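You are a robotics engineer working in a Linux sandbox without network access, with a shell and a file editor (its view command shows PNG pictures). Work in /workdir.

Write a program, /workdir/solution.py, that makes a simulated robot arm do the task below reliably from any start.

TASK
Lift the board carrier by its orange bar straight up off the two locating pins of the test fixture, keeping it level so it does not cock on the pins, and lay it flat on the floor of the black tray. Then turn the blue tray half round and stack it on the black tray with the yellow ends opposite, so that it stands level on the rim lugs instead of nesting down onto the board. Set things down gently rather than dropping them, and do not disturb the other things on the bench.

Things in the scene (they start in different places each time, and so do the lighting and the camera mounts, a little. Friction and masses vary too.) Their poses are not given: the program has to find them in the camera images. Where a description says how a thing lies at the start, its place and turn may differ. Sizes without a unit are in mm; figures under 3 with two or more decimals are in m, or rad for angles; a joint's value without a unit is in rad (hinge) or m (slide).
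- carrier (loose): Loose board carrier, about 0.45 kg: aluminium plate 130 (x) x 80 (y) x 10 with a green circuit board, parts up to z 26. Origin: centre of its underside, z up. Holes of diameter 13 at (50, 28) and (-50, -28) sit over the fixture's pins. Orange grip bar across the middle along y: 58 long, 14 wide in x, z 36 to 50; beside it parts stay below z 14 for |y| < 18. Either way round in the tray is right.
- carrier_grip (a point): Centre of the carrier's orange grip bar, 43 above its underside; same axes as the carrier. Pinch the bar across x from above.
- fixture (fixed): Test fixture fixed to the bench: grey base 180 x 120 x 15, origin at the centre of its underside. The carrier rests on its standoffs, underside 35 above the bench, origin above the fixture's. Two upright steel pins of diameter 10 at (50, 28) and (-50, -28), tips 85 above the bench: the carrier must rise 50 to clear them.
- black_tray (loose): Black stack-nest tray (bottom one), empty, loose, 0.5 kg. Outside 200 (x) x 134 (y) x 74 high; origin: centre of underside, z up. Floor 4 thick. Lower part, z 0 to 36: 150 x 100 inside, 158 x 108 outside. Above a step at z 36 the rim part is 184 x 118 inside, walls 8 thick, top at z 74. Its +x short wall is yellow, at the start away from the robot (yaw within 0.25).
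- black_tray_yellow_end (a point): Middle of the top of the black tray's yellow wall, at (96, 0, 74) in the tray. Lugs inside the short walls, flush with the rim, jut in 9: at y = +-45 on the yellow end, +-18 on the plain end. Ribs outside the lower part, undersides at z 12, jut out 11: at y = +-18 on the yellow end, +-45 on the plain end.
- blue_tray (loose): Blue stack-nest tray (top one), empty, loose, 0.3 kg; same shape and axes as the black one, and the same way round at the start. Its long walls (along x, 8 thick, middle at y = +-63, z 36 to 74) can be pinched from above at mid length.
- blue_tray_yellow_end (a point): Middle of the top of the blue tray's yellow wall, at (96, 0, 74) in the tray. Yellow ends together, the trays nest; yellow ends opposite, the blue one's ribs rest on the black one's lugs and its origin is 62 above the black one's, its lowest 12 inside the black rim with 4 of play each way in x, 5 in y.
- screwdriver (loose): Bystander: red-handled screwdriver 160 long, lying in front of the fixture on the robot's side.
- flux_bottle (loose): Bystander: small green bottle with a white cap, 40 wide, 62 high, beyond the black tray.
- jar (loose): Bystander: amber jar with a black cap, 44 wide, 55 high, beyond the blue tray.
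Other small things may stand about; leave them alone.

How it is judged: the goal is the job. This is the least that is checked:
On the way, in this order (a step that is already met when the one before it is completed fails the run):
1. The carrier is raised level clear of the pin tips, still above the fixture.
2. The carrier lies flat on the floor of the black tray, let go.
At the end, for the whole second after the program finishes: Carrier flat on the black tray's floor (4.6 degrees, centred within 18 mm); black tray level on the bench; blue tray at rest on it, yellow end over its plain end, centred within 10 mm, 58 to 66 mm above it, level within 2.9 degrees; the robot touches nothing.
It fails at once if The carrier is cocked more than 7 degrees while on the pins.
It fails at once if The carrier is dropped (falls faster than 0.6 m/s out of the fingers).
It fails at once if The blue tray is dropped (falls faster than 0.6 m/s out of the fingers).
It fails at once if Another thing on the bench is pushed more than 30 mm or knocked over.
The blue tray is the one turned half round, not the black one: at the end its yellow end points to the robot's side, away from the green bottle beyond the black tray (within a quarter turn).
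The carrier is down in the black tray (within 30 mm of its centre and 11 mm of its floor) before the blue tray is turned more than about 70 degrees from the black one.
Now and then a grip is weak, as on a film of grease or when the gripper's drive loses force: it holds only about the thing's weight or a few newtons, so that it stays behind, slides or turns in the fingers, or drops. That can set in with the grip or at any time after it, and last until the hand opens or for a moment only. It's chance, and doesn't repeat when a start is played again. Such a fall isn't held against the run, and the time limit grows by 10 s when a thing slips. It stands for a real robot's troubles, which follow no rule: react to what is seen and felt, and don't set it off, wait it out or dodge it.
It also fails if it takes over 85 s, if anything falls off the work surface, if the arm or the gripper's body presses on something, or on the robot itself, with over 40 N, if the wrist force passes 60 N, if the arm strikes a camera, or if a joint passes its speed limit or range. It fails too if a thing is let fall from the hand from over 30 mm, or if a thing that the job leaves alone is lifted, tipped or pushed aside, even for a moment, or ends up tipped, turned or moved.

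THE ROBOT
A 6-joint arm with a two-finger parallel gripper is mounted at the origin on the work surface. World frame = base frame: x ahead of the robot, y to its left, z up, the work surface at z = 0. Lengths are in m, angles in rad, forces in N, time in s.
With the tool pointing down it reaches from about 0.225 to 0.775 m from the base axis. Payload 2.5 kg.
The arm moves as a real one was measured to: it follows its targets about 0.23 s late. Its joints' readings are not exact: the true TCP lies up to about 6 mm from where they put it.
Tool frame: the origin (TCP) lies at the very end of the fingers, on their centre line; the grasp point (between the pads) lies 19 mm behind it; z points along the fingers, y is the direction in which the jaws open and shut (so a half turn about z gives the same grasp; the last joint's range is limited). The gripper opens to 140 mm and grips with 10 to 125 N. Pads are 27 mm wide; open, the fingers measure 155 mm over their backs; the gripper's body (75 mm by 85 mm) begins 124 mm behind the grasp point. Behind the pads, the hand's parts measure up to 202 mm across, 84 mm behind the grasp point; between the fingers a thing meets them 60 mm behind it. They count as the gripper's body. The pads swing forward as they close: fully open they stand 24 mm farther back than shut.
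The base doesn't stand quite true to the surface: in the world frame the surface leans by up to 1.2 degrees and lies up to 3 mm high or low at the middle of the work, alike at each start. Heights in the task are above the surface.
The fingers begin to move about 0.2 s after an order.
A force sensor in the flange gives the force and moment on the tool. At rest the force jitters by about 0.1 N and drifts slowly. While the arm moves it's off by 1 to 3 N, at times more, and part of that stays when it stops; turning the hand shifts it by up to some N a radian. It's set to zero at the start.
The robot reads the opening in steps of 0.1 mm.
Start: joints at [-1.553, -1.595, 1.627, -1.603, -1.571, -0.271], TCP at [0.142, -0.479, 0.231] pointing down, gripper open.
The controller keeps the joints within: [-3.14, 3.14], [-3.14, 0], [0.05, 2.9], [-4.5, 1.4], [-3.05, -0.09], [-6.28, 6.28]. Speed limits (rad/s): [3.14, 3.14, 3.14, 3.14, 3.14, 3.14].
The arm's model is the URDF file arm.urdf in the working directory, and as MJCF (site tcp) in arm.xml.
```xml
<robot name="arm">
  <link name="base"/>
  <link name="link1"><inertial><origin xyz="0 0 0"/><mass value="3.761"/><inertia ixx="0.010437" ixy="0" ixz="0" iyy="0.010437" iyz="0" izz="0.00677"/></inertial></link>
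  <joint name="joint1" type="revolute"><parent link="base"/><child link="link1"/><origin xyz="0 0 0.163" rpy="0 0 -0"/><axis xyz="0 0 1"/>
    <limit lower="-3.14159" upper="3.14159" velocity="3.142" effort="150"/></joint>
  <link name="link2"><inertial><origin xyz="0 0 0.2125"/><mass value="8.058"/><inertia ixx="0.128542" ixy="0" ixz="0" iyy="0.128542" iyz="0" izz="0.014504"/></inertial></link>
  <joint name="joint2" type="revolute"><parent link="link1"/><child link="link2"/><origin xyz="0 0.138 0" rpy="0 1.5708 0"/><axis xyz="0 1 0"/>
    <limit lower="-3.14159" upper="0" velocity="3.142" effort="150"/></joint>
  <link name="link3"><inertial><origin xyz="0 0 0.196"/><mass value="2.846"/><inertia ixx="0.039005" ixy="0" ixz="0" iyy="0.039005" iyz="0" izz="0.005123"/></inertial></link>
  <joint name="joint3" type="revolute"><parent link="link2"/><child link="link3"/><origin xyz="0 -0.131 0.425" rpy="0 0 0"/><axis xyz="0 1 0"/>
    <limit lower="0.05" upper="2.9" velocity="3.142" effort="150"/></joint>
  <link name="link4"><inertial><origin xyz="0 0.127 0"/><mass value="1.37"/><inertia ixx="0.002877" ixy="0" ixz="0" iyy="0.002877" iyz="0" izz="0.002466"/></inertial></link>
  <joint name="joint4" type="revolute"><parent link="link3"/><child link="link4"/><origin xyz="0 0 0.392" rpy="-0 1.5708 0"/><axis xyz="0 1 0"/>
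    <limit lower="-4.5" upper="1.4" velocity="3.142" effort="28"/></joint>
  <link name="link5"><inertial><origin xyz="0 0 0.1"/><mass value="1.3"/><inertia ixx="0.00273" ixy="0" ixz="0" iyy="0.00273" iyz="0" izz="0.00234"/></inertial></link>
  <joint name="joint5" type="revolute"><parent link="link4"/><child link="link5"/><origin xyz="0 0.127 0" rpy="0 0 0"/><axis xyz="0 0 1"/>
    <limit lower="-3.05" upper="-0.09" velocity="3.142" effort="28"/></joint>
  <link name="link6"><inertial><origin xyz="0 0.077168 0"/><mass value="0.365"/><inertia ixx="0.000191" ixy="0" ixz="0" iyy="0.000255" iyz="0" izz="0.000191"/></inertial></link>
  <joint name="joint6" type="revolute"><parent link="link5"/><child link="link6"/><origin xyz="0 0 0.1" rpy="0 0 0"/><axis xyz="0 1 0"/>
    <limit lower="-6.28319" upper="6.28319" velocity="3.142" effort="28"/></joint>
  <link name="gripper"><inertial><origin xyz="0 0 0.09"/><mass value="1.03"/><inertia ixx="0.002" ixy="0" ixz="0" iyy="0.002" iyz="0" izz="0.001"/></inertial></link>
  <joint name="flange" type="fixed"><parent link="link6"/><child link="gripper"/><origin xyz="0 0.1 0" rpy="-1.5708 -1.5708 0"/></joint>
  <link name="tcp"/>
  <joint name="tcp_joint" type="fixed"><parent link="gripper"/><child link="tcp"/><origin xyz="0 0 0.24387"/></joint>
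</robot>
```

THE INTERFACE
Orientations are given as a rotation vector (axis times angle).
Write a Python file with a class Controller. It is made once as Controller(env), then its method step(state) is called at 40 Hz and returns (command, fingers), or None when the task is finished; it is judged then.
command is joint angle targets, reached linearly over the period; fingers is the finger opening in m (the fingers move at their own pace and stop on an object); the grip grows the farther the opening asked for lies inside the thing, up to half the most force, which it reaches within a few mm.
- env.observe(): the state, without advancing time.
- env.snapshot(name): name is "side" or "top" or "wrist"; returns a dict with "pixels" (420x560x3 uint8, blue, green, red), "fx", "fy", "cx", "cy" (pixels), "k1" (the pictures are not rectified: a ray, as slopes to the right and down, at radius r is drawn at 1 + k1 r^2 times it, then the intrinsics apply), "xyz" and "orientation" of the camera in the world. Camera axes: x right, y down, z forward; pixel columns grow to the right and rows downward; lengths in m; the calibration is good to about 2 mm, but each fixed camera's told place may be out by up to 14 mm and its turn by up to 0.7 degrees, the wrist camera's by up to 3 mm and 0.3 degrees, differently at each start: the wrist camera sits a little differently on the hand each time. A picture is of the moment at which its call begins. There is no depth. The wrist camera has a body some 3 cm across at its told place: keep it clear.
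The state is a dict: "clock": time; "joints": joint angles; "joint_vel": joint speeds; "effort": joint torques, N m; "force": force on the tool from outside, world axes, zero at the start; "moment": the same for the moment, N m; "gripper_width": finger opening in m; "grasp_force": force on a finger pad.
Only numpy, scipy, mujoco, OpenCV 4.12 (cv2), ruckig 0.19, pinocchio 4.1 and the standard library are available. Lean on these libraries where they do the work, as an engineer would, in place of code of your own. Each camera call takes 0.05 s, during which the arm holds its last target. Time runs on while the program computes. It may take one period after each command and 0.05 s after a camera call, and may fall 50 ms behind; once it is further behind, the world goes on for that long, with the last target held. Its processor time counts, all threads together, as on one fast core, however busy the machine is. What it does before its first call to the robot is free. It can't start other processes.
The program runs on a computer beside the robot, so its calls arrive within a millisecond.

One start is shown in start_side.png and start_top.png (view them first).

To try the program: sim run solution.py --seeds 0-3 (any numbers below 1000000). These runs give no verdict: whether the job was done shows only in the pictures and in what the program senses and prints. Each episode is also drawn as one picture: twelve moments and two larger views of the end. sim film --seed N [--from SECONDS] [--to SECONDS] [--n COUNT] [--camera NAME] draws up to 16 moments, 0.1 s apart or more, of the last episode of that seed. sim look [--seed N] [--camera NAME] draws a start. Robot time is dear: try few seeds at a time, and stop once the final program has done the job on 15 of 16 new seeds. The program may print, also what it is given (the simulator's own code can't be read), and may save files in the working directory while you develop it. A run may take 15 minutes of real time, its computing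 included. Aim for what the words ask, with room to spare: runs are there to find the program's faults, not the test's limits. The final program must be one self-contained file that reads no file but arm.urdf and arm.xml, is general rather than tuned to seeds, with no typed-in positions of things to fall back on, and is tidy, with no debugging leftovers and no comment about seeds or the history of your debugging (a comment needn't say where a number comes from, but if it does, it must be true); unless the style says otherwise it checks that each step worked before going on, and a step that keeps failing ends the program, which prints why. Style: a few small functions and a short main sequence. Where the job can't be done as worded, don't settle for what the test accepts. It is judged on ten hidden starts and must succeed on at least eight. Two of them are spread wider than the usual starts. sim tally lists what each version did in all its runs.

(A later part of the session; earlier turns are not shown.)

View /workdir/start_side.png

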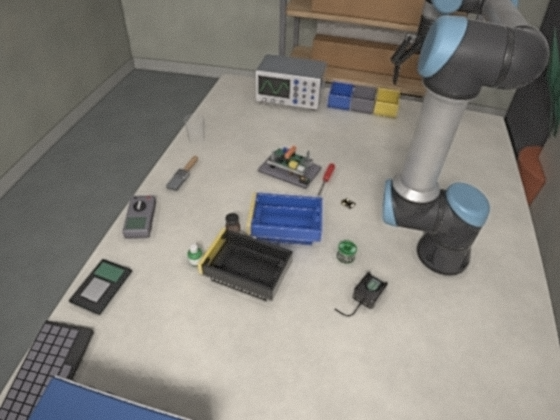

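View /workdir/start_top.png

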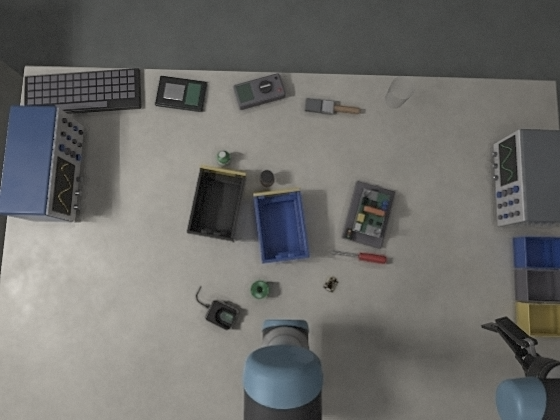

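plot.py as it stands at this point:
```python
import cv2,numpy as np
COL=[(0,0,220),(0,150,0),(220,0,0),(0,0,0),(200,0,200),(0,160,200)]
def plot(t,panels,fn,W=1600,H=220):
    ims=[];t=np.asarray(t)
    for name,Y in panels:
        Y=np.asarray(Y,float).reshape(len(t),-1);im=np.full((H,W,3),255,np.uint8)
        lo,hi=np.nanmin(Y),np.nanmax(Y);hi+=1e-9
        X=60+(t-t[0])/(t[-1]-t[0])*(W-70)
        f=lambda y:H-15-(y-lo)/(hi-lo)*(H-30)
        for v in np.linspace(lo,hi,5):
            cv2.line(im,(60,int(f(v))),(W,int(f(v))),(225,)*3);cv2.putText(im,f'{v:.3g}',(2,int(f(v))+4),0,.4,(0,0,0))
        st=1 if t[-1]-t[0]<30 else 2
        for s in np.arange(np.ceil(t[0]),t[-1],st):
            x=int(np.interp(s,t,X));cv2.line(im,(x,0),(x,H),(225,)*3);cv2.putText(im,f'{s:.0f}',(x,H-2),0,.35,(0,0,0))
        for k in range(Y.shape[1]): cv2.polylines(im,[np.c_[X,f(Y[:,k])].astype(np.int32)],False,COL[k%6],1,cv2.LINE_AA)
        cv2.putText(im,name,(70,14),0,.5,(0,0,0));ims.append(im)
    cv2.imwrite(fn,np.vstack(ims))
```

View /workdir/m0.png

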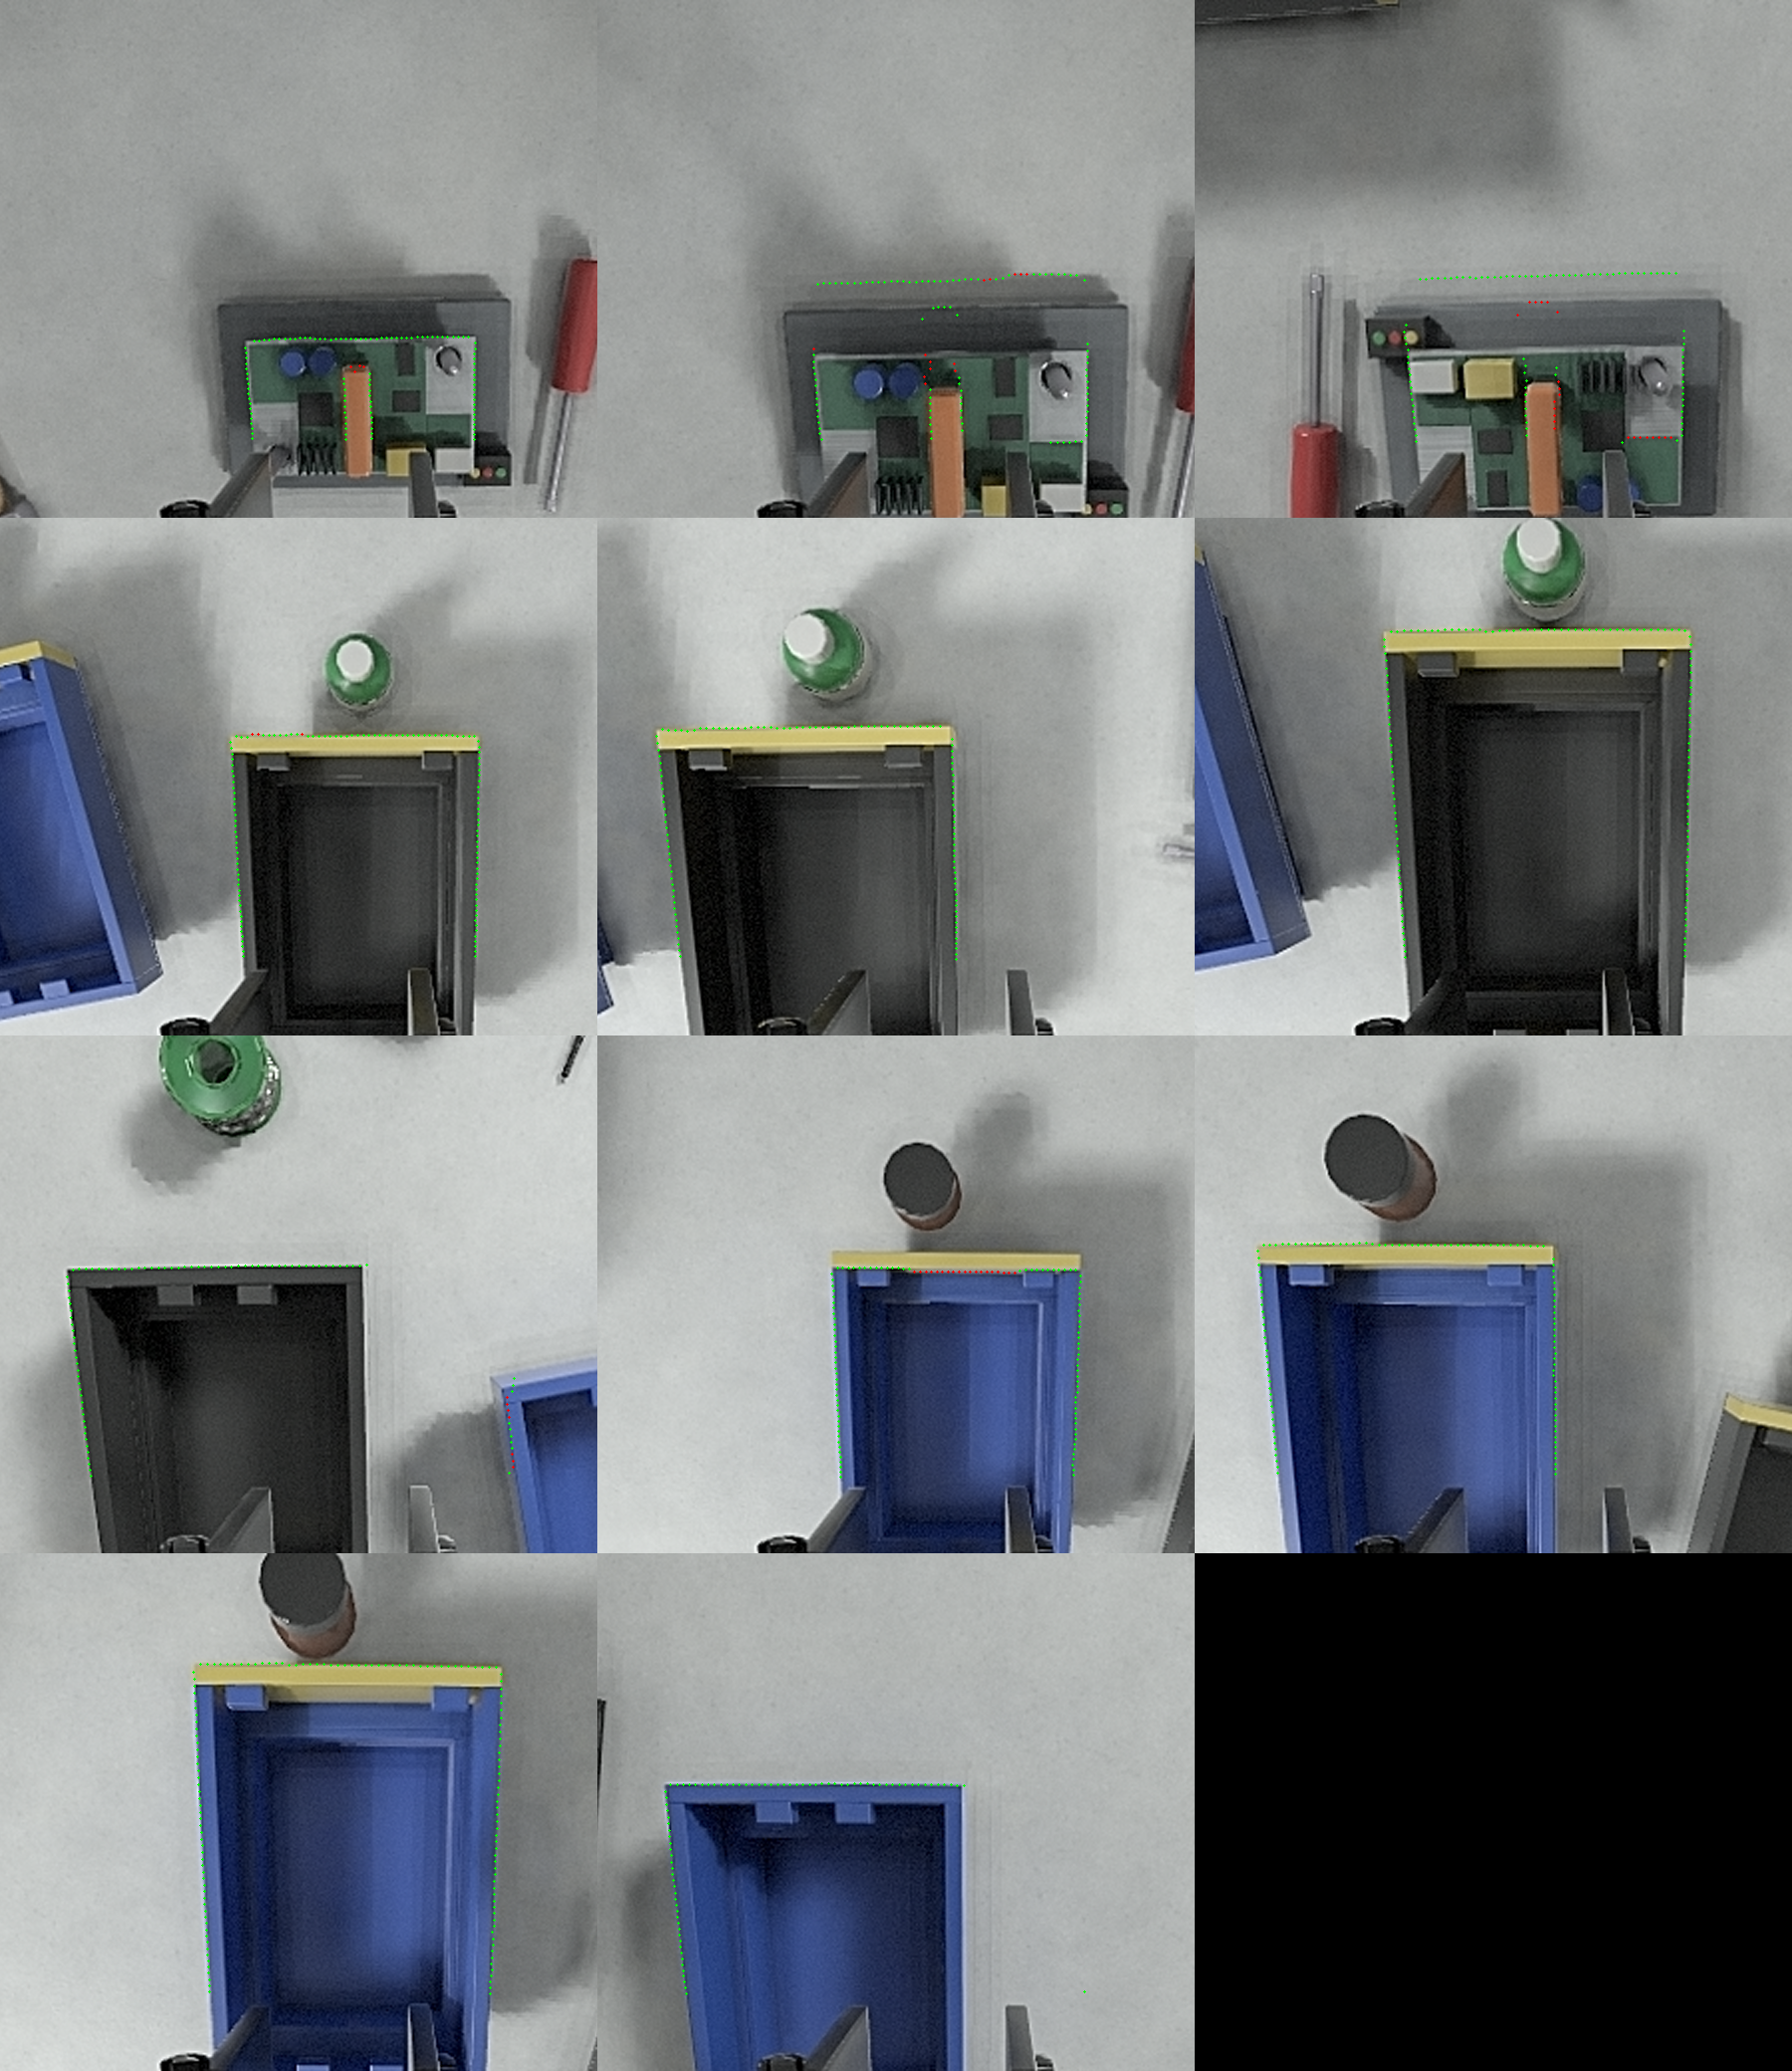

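```bash
cd /workdir; cat > solution.py <<'E'
"""Move the board carrier from its fixture into the black tray, then stack the blue tray on top, turned half round.

The top camera finds the things roughly and the wrist camera measures them. Poses are 4x4 matrices.
The "hand" frame is the TCP frame flipped about x, so that its z points up like that of the things.
Actions are generators that yield once per control period.
"""
from collections import namedtuple

import cv2
import mujoco
import numpy as np
import ruckig
from numpy.linalg import inv, norm
from scipy.spatial.transform import Rotation

cv2.setNumThreads(1)


class Failure(Exception):
    """The job cannot go on."""


class Retry(Exception):
    """This try did not work: look again and start the step over."""


# ---------------------------------------------------------------- geometry

def pose(x=0.0, y=0.0, z=0.0, roll=0.0, pitch=0.0, yaw=0.0):
    T = np.eye(4)
    T[:3, :3] = Rotation.from_euler("xyz", (roll, pitch, yaw)).as_matrix()
    T[:3, 3] = x, y, z
    return T


def coords(T):
    return np.r_[T[:3, 3], Rotation.from_matrix(T[:3, :3]).as_euler("xyz")]


def apply(T, points):
    return points @ T[:3, :3].T + T[:3, 3]


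def tilt(T):
    return np.arccos(min(T[2, 2], 1.0))


def wrap(angle):
    return (angle + np.pi) % (2 * np.pi) - np.pi


HALF_TURN = pose(yaw=np.pi)
FLIP = pose(roll=np.pi)

# ---------------------------------------------------------------- the things

BLUE, YELLOW, ORANGE, GREEN, DARK = range(5)

# top: height of the upper face; tints: colours of the first box; boxes: (x, y, z) ranges whose outlines are fitted;
# patches: how it looks from above, as (colour, x, length, width, weight); grip: hand pose on the thing;
# thickness: what the fingers close on; weight in N.
Thing = namedtuple("Thing", "name top tints boxes patches grip thickness weight")

BAR = (-0.0063, 0.0063), (-0.0283, 0.0283), (0.037, 0.049)  # a little small, as its edges are rounded
PLATE = (-0.065, 0.065), (-0.040, 0.040), (0.0, 0.010)
RIM = (-0.100, 0.100), (-0.067, 0.067), (0.036, 0.074)
YELLOW_END = [(YELLOW, 0.096, 0.008, 0.134, 1), (YELLOW, 0.096, 0.05, 0.134, -1)]

CARRIER = Thing("carrier", 0.050, [ORANGE], [BAR, PLATE],
                [(ORANGE, 0, 0.014, 0.058, 1.5), (ORANGE, 0, 0.04, 0.1, -1.5), (GREEN, 0, 0.12, 0.07, 1)],
                pose(z=0.026, yaw=np.pi / 2), 0.014, 4.4)
BLUE_TRAY = Thing("blue tray", 0.074, [BLUE, YELLOW], [RIM],
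                  [(BLUE, 0, 0.2, 0.134, 2), (BLUE, 0, 0.26, 0.19, -2)] + YELLOW_END,
                  pose(y=0.063, z=0.046), 0.008, 2.9)
BLACK_TRAY = Thing("black tray", 0.074, [DARK, YELLOW], [RIM],
                   [(DARK, 0, 0.2, 0.134, 2), (DARK, 0, 0.26, 0.19, -2), (BLUE, 0, 0.2, 0.134, -1)] + YELLOW_END,
                   None, None, None)

STANDOFF = 0.035  # the carrier's height on the fixture
ON_FLOOR = pose(z=0.004)  # the carrier in the black tray
STACKED = pose(z=0.062, yaw=np.pi)  # the blue tray on the black one

# ---------------------------------------------------------------- vision

FINGER_ROW = 222  # the fingers hide the wrist picture below this row


class View:
    """One picture with its camera model and a 0..1 map for each colour."""

    def __init__(self, shot, rows=None):
        self.shot = shot
        self.pose = pose(*shot["xyz"], *Rotation.from_rotvec(shot["orientation"]).as_euler("xyz"))
        self.pixels = shot["pixels"][:rows].astype(np.float32)
        b, g, r = cv2.split(self.pixels)
        value = np.maximum(np.maximum(b, g), r)
        chroma = [b - np.maximum(g, r), np.minimum(r, g) - b - abs(r - g) / 2,
                  np.minimum(r - g, 3 * (g - b)), 2 * (g - np.maximum(r, b))]
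        dark = 1.5 - 1.5 * value / np.percentile(value[::4, ::4], 65)
        self.maps = [(4 * c / (value + 20)).clip(0, 1) for c in chroma] + [dark.clip(0, 1)]

    def project(self, points):
        s = self.shot
        local = apply(inv(self.pose), points)
        ray = local[..., :2] / local[..., 2:]
        return ray * (1 + s["k1"] * (ray * ray).sum(-1, keepdims=True)) * (s["fx"], s["fy"]) + (s["cx"], s["cy"])


def sample(image, where):
    return cv2.remap(image, where.astype(np.float32), None, cv2.INTER_LINEAR)


def search(view, thing, centre, reach, cell=0.004):
    """Rough level pose within `reach` of `centre`, by matching the thing's patches; None if it is not there."""
    n = int(max(np.hypot(x + length / 2, width / 2) for _, x, length, width, _ in thing.patches) / cell) + 1
    xs, ys = (c + cell * np.arange(-int(r / cell) - n, int(r / cell) + n + 1) for c, r in zip(centre, reach))
    grid = view.project(np.stack(np.meshgrid(xs, ys, centre[2] + thing.top), -1)[:, :, 0])
    colours = sorted({patch[0] for patch in thing.patches})
    plan = np.dstack([sample(view.maps[c], grid) for c in colours])
    u, v = np.meshgrid(*[np.arange(-n, n + 1) * cell] * 2)
    template = np.zeros((*u.shape, len(colours)), np.float32)
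    for colour, x, length, width, weight in thing.patches:
        patch = ((length / 2 - abs(u - x)) / cell + 0.5).clip(0, 1) * ((width / 2 - abs(v)) / cell + 0.5).clip(0, 1)
        template[..., colours.index(colour)] += weight * patch / patch.sum()
    best, found = 0.45, None
    for degrees in range(0, 360, 6):
        turned = cv2.warpAffine(template, cv2.getRotationMatrix2D((n, n), -degrees, 1), u.shape)
        _, score, _, (i, j) = cv2.minMaxLoc(cv2.matchTemplate(plan, turned, cv2.TM_CCORR))
        if score > best:
            best, found = score, pose(xs[i + n], ys[j + n], centre[2], yaw=np.radians(degrees))
    return found


def outline(view, box, T):
    """Points on the box's silhouette that lie in the picture, and their outward normals there."""
    corners = np.stack(np.meshgrid(*box), -1).reshape(-1, 3)
    drawn = view.project(apply(T, corners))
    hull = cv2.convexHull(drawn.astype(np.float32), returnPoints=False).ravel()
    points, normals = [], []
    for a, b in zip(hull, np.roll(hull, -1)):
        du, dv = drawn[b] - drawn[a]
        count = int(np.hypot(du, dv) / 3)
        points.append(np.linspace(corners[a], corners[b], count + 2)[1:-1])
        normals.append(np.tile((dv, -du), (count, 1)) / np.hypot(du, dv))
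    points, normals = np.vstack(points), np.vstack(normals)
    drawn = view.project(apply(T, points))
    inside = ((drawn > 3) & (drawn < np.array(view.pixels.shape[1::-1]) - 4)).all(1)
    return points[inside], normals[inside]


def edge_offsets(image, starts, normals, span):
    """Distance along each normal to the best edge within `span` pixels, and whether there is one.

    In a colour map only falling edges count, in a full picture any edge.
    """
    steps = np.arange(-span - 1, span + 1.1, 0.5)
    profile = sample(image, starts[:, None] + steps[:, None] * normals[:, None])
    drop, steps = profile[:, :-4] - profile[:, 4:], steps[2:-2]
    strength = drop if image.ndim == 2 else norm(drop, axis=-1) / 100
    strength = cv2.blur(strength, (1, 3)) * (1 - 0.4 * (steps / span) ** 2)
    peak = strength.max(1)
    weight = (strength - 0.7 * peak[:, None]).clip(0) * (abs(steps - steps[strength.argmax(1), None]) <= 1.5)
    return weight @ steps / (weight.sum(1) + 1e-9), peak > 0.12


def fit(view, thing, frame, offset, freedom):
    """Fit the thing's outline, starting from `frame @ offset`; None if it does not match.

    `freedom` says how far the frame may be expected to shift and turn, in its own axes.
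    """
    def at(x):
        return frame @ pose(*x) @ offset

    body = sum(view.maps[c] for c in thing.tints).clip(0, 1)
    body = cv2.morphologyEx(body, cv2.MORPH_CLOSE, np.ones((7, 7)))
    prior, x = np.diag(np.power(freedom, -2.0)), np.zeros(6)
    for image, span in [(body, 24), (body, 12), (body, 6), (view.pixels, 4), (view.pixels, 2.5), (view.pixels, 2.5)]:
        boxes = thing.boxes[:1] if image is body else thing.boxes
        points, normals = map(np.vstack, zip(*(outline(view, box, at(x)) for box in boxes)))
        if len(points) < 8:
            return None
        drawn = view.project(apply(at(x), points))
        offsets, seen = edge_offsets(image, drawn, normals, span)
        J = np.array([((view.project(apply(at(x + d), points)) - drawn) * normals).sum(1) / 1e-5
                      for d in 1e-5 * np.eye(6)]).T
        miss = np.zeros(len(points))
        for _ in range(8):
            JW = J.T * seen / (1 + (5 * miss / span) ** 2) / 4
            step = np.linalg.solve(JW @ J + prior, JW @ offsets - prior @ x)
            miss = offsets - J @ step
        x = x + step
    return at(x) if np.mean(seen & (abs(miss) < 1)) > 0.6 else None


# ---------------------------------------------------------------- the arm

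PERIOD = 0.025
OPEN = 0.036
FREE, LADEN, CAREFUL, CREEP = (0.45, 1.0, 2.0), (0.25, 0.5, 1.3), (0.05, 0.3, 0.5), (0.008, 0.2, 0.1)  # m/s, m/s2, rad/s
MAX_YAW = 5.0  # keeps the last joint within its range


class Arm:
    """Straight-line motion of the hand, the fingers and the wrist camera."""

    def __init__(self, env):
        self.model = mujoco.MjModel.from_xml_path("arm.xml")
        self.data = mujoco.MjData(self.model)
        self.env = env
        self.state = env.observe()
        self.joints = np.array(self.state["joints"])
        self.target = coords(self.hand())
        self.fingers = OPEN
        self.mount = inv(self.hand()) @ View(env.snapshot("wrist")).pose
        self.mount_error = np.eye(4)

    def hand(self, joints=None):
        self.data.qpos[:] = self.state["joints"] if joints is None else joints
        mujoco.mj_kinematics(self.model, self.data)
        T = np.eye(4)
        T[:3, :3], T[:3, 3] = self.data.site_xmat[0].reshape(3, 3), self.data.site_xpos[0]
        return T @ FLIP

    def command(self):
        """Joint angles for the present target, and the finger opening."""
        goal, joints, J = pose(*self.target), self.joints, np.zeros((6, 6))
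        for _ in range(2):
            now = self.hand(joints)
            error = np.r_[goal[:3, 3] - now[:3, 3], Rotation.from_matrix(goal[:3, :3] @ now[:3, :3].T).as_rotvec()]
            mujoco.mj_comPos(self.model, self.data)
            mujoco.mj_jacSite(self.model, self.data, J[:3], J[3:], 0)
            joints = joints + np.linalg.solve(J, error)
        if abs(joints - self.joints).max() > 3.0 * PERIOD:
            raise Failure("the target is out of the arm's reach")
        self.joints = joints
        return joints, self.fingers

    def view(self):
        """A wrist picture and the hand's pose at that moment."""
        view = View(self.env.snapshot("wrist"), FINGER_ROW)
        hand = view.pose @ inv(self.mount)
        view.pose = hand @ self.mount_error @ self.mount
        return view, hand

    def move(self, T, pace, until=lambda: False):
        """Move the target to T. Returns True if `until` stopped it on the way."""
        goal = coords(T)
        goal[5] = self.target[5] + wrap(goal[5] - self.target[5])
        if abs(goal[5]) > MAX_YAW:
            goal[5] = wrap(goal[5])
        speed, acceleration, spin = pace
        plan, path = ruckig.InputParameter(6), ruckig.Trajectory(6)
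        plan.current_position, plan.target_position = self.target, goal
        plan.max_velocity = [speed] * 3 + [spin] * 3
        plan.max_acceleration = [acceleration] * 3 + [2.5 * spin] * 3
        plan.max_jerk = [10 * a for a in plan.max_acceleration]
        plan.synchronization = ruckig.Synchronization.Phase
        ruckig.Ruckig(6).calculate(plan, path)
        last = self.target.copy()
        for t in np.arange(PERIOD, path.duration + PERIOD, PERIOD):
            point = np.array(path.at_time(t)[0])
            self.target, last = self.target + point - last, point
            yield
            if until():
                return True
        return False

    def wait(self, seconds):
        for _ in range(round(seconds / PERIOD)):
            yield

    def settle(self, within=0.0003):
        for _ in range(40):
            if norm(coords(inv(self.hand()) @ pose(*self.target)) * (1, 1, 1, 0.2, 0.2, 0.2)) < within:
                return
            yield

    def tare(self):
        """The mean force over a short rest."""
        forces = []
        for _ in self.wait(0.15):
            yield
            forces.append(self.state["force"])
        return np.mean(forces, axis=0)


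# ---------------------------------------------------------------- skills

VIEW_DISTANCE = 0.35
LYING = 0.02, 0.02, 0.02, 0.1, 0.1, 0.1  # freedom of a thing that is looked at
PINCHED = 0.01, 0.001, 0.01, 0.05, 0.2, 0.02  # freedom of a thing between the pads
CARRY_HEIGHT = 0.112


def raised(T, height):
    return pose(z=height) @ T


def look(arm, thing, guess, yaw):
    """Measure the thing from straight above, with the hand at `yaw`."""
    for _ in range(3):
        x, y, z = guess[:3, 3]
        yield from arm.move(pose(x, y, z + thing.top + VIEW_DISTANCE, yaw=yaw)
                            @ pose(*((-0.015, 0, 0) - arm.mount[:3, 3])), FREE)
        yield from arm.settle()
        view, _ = arm.view()
        rough = search(view, thing, (x, y, z), (0.06, 0.06))
        if rough is not None:
            found = fit(view, thing, rough, np.eye(4), LYING)
            if found is not None and norm(found[:2, 3] - (x, y)) < 0.025:
                return found
            guess = rough
    raise Failure(f"cannot make out the {thing.name}")


def nearest(arm, options):
    return min(options, key=lambda T: abs(wrap(coords(T)[5] - arm.target[5])))


def in_hand(arm, thing, held):
    view, hand = arm.view()
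    found = fit(view, thing, hand, held, PINCHED)
    return None if found is None else inv(hand) @ found


def give_way(arm, zero):
    side = (arm.state["force"] - zero)[:2]
    arm.target[:2] += side * max(0, 1 - 3 / (norm(side) + 1e-9)) * 0.0002 * PERIOD


def pick(arm, thing, where, hand):
    arm.fingers = OPEN
    yield from arm.move(raised(hand, 0.06), FREE)
    yield from arm.settle(0.003)
    yield from arm.move(hand, CAREFUL)
    yield from arm.settle()
    zero = yield from arm.tare()
    for arm.fingers in np.r_[np.linspace(thing.thickness + 0.008, 0, 24), np.zeros(16)]:
        give_way(arm, zero)
        yield
    held = in_hand(arm, thing, inv(hand) @ where)
    yield from arm.move(raised(pose(*arm.target), CARRY_HEIGHT - where[2, 3]), CAREFUL, lambda: give_way(arm, zero))
    yield from arm.settle()
    return in_hand(arm, thing, held)


def place(arm, thing, held, goal):
    yield from arm.move(raised(goal, CARRY_HEIGHT - goal[2, 3]) @ inv(held), LADEN)
    yield from arm.settle()
    held = in_hand(arm, thing, held)
    yield from arm.move(raised(goal, 0.02) @ inv(held), CAREFUL)
    yield from arm.settle()
    zero = yield from arm.tare()
    yield from arm.move(raised(goal, -0.01) @ inv(held), CREEP, lambda: arm.state["force"][2] - zero[2] > thing.weight + 1.5)
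    arm.target[2] = arm.hand()[2, 3]
    print('touch', (coords(inv(goal) @ arm.hand() @ held)*1e3).round(1))
    yield from arm.wait(0.3)
    arm.fingers = OPEN
    yield from arm.wait(0.6)
    yield from arm.move(raised(pose(*arm.target), 0.09), LADEN)


def job(arm):
    top = View(arm.env.snapshot("top"))
    carrier, black, blue = (search(top, thing, (0.5, 0, z), (0.26, 0.52)) for thing, z in
                            [(CARRIER, STANDOFF), (BLACK_TRAY, 0), (BLUE_TRAY, 0)])
    black = yield from look(arm, BLACK_TRAY, black, coords(black)[5])
    yaw = coords(nearest(arm, [carrier @ CARRIER.grip, carrier @ HALF_TURN @ CARRIER.grip]))[5]
    first = yield from look(arm, CARRIER, carrier, yaw)
    carrier = yield from look(arm, CARRIER, first, yaw + np.pi)
    shift = (first[:3, 3] - carrier[:3, 3]) / 2
    arm.mount_error = pose(*(shift @ arm.hand()[:3, :3])[:2])
    print('mount', shift*1e3)
    carrier = pose(*(carrier[:3, 3] + shift), *(0, 0), coords(carrier)[5])
    hand = nearest(arm, [carrier @ CARRIER.grip, carrier @ HALF_TURN @ CARRIER.grip])
    held = yield from pick(arm, CARRIER, carrier, hand)
    goal = nearest(arm, [black @ ON_FLOOR @ inv(held), black @ ON_FLOOR @ HALF_TURN @ inv(held)]) @ held
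    yield from place(arm, CARRIER, held, goal)
    side = np.eye(4) if (inv(blue) @ black)[1, 3] < 0 else HALF_TURN
    carrier = yield from look(arm, CARRIER, goal, coords(black @ STACKED @ side)[5])
    black = yield from look(arm, BLACK_TRAY, black, coords(black @ STACKED @ side)[5])
    blue = yield from look(arm, BLUE_TRAY, blue, coords(blue @ side)[5])
    held = yield from pick(arm, BLUE_TRAY, blue, blue @ side @ BLUE_TRAY.grip)
    yield from place(arm, BLUE_TRAY, held, black @ STACKED)
    blue = yield from look(arm, BLUE_TRAY, black @ STACKED, arm.target[5])
    print('end', (coords(inv(black @ STACKED) @ blue)*1e3).round(1))


class Controller:
    def __init__(self, env):
        self.arm = Arm(env)
        self.job = job(self.arm)

    def step(self, state):
        self.arm.state = state
        try:
            next(self.job)
            return self.arm.command()
        except StopIteration:
            return None
        except Failure as why:
            print(f"Stopped: {why}")
            return None
E
cat > tail.py <<'E'

# ======== development logging
import pickle, time, traceback
np.set_printoptions(suppress=True, precision=2, linewidth=170)
LOG=dict(log=[],fits=[],search=[]);_A=[None]
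def _show(T): return None if T is None else coords(T)*[1e3,1e3,1e3,57.3,57.3,57.3]
_fit,_search=fit,search
def fit(view,thing,frame,offset,freedom):
    T=_fit(view,thing,frame,offset,freedom);t=_A[0].state['clock']
    LOG['fits'].append((t,view.shot,view.pose.copy(),thing.name,frame,offset,freedom,T))
    if freedom is PINCHED: print(f'{t:5.1f} held',thing.name,None if T is None else _show(inv(frame)@T),'w',round(_A[0].state['gripper_width']*1e3,1),'g',round(_A[0].state['grasp_force'],1))
    else: print(f'{t:5.1f} seen',thing.name,_show(T))
    return T
def search(view,thing,centre,reach,*a):
    T=_search(view,thing,centre,reach,*a);LOG['search'].append((view.shot,view.pose.copy(),thing.name,centre,reach,T))
    if T is None: print('search failed',thing.name)
    return T
_C=Controller
class Controller(_C):
    def __init__(s,env):
        super().__init__(env);_A[0]=s.arm;s.name=f'data/run_{time.time():.2f}.pkl'
    def step(s,st):
        try: out=super().step(st)
        except Exception: traceback.print_exc();print(traceback.format_exc());out=None
        LOG['log'].append((st,s.arm.target.copy(),s.arm.fingers,coords(s.arm.hand())))
        if out is None or len(LOG['log'])%600==0:
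            pickle.dump(LOG,open(s.name,'wb'))
        if out is None:
            print(s.name)
            for v in LOG.values(): v.clear()
        return out
E
cat > dev.sh <<'E'
#!/bin/bash
cd /workdir; cat solution.py tail.py $2 > dev.py; sim run dev.py --seeds $1
E
chmod +x dev.sh; cat > pl.py <<'E'
import sys,glob,pickle,numpy as np
from plot import plot
f=sys.argv[1] if len(sys.argv)>1 and sys.argv[1]!='-' else sorted(glob.glob('data/run_*'))[-1]
L=pickle.load(open(f,'rb'))['log']
if len(sys.argv)>2: L=[l for l in L if float(sys.argv[2])<=l[0]['clock']<=float(sys.argv[3])]
g=lambda k:np.array([l[0][k] for l in L])
plot(g('clock'),[('z',[(l[3][2],l[1][2]) for l in L]),('xy',np.array([l[1][:2] for l in L])-L[0][1][:2]),('F',g('force')),('M',g('moment')),('w',np.c_[g('gripper_width'),[l[2] for l in L]].clip(0,.04)),('grasp',g('grasp_force'))],'m.png',H=190)
E
./dev.sh 6; python3 pl.py
```

```text
seed 6: ran (51.08 s, 1.03 s of it while the program computed)
  peaks (forces smoothed over 0.04 s; joint_speed as a share of its limit): {'wrist_N': 9.82, 'joint_speed': 0.77}
  printed:
      3.3 seen black tray [462.57  71.27  -2.56   1.35   1.12  -2.23]
      5.4 seen carrier [ 606.11 -198.59   27.1    -1.25    0.06   -3.7 ]
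      8.0 seen carrier [ 605.93 -196.41   27.83   -0.91    0.     -3.86]
    mount [ 0.09 -1.09 -0.37]
     12.1 held carrier [ -1.26  -1.71 -25.85   1.15   1.65  90.23] w 11.1 g 61.2
     15.1 held carrier [ -2.77  -1.95 -25.05   3.2    0.9   91.37] w 11.1 g 60.9
     17.8 held carrier [ -1.    -1.75 -25.35   0.82   0.37  90.34] w 11.1 g 60.9
    touch [-0.1  0.1  1.2  0.1  0.2  0. ]
     27.4 seen carrier [464.96  70.35   2.95  -0.97  -0.07  -2.49]
     28.3 seen black tray [463.83  71.18  -2.49   0.61   0.54  -2.24]
     31.2 seen blue tray [514.64 283.77  -1.18   1.11   1.06   8.84]
     35.2 held blue tray [ -0.52 -63.51 -44.65   0.74   0.14   0.1 ] w 5.2 g 61.1
     38.8 held blue tray [  1.26 -63.31 -47.78   0.82  -0.93   0.14] w 5.2 g 60.9
     42.3 held blue tray [  0.17 -63.36 -46.88   0.49  -0.3    0.17] w 5.2 g 60.9
    touch [ 0.   0.1  0.5  0.3 -0.  -0. ]
     49.6 seen blue tray [465.55  68.49  59.74   0.07  -0.74 177.71]
    end [-1.2  2.   0.3 11.7 -3.5 -1.1]
    data/run_1799217890.87.pkl
seed 6 drawn, picture: /workdir/pics/film_6_6.png
1 run
```

View /workdir/m.png

View /workdir/pics/film_6_6.png

```bash
cd /workdir; cat > ov.py <<'E'
import sys,glob,pickle,numpy as np,cv2
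import solution as S
def overlay(shot,P,name,frame,offset,T):
    th={t.name:t for t in (S.CARRIER,S.BLUE_TRAY,S.BLACK_TRAY)}[name]
    v=S.View(shot,S.FINGER_ROW);v.pose=P;im=cv2.resize(shot['pixels'],None,fx=2,fy=2,interpolation=cv2.INTER_CUBIC)
    X=frame@offset if T is None else T
    for b in th.boxes:
        p,n=S.outline(v,b,X)
        for u in v.project(S.apply(X,p)): cv2.circle(im,tuple((u*2+.5).round().astype(int)),1,(0,0,255) if T is None else (0,255,0),-1)
    return im
def sheet(a,fn,n=3):
    a=a+[a[0]*0]*(-len(a)%n);cv2.imwrite(fn,np.vstack([np.hstack(a[i:i+n]) for i in range(0,len(a),n)]))
if __name__=='__main__':
    f=sys.argv[1] if len(sys.argv)>1 and sys.argv[1]!='-' else sorted(glob.glob('data/run_*'))[-1]
    lo,hi=map(float,sys.argv[2:4]) if len(sys.argv)>2 else (0,999)
    a=[]
    for t,shot,P,name,frame,offset,fr,T in pickle.load(open(f,'rb'))['fits']:
        if lo<=t<=hi:
            im=cv2.resize(overlay(shot,P,name,frame,offset,T)[:600,300:1000],None,fx=.7,fy=.7,interpolation=cv2.INTER_AREA);cv2.putText(im,f'{t:.1f} {name}',(5,15),0,.5,(0,0,255));a.append(im)
    sheet(a,'m2.png',4)
E
python3 ov.py
```

View /workdir/m2.png

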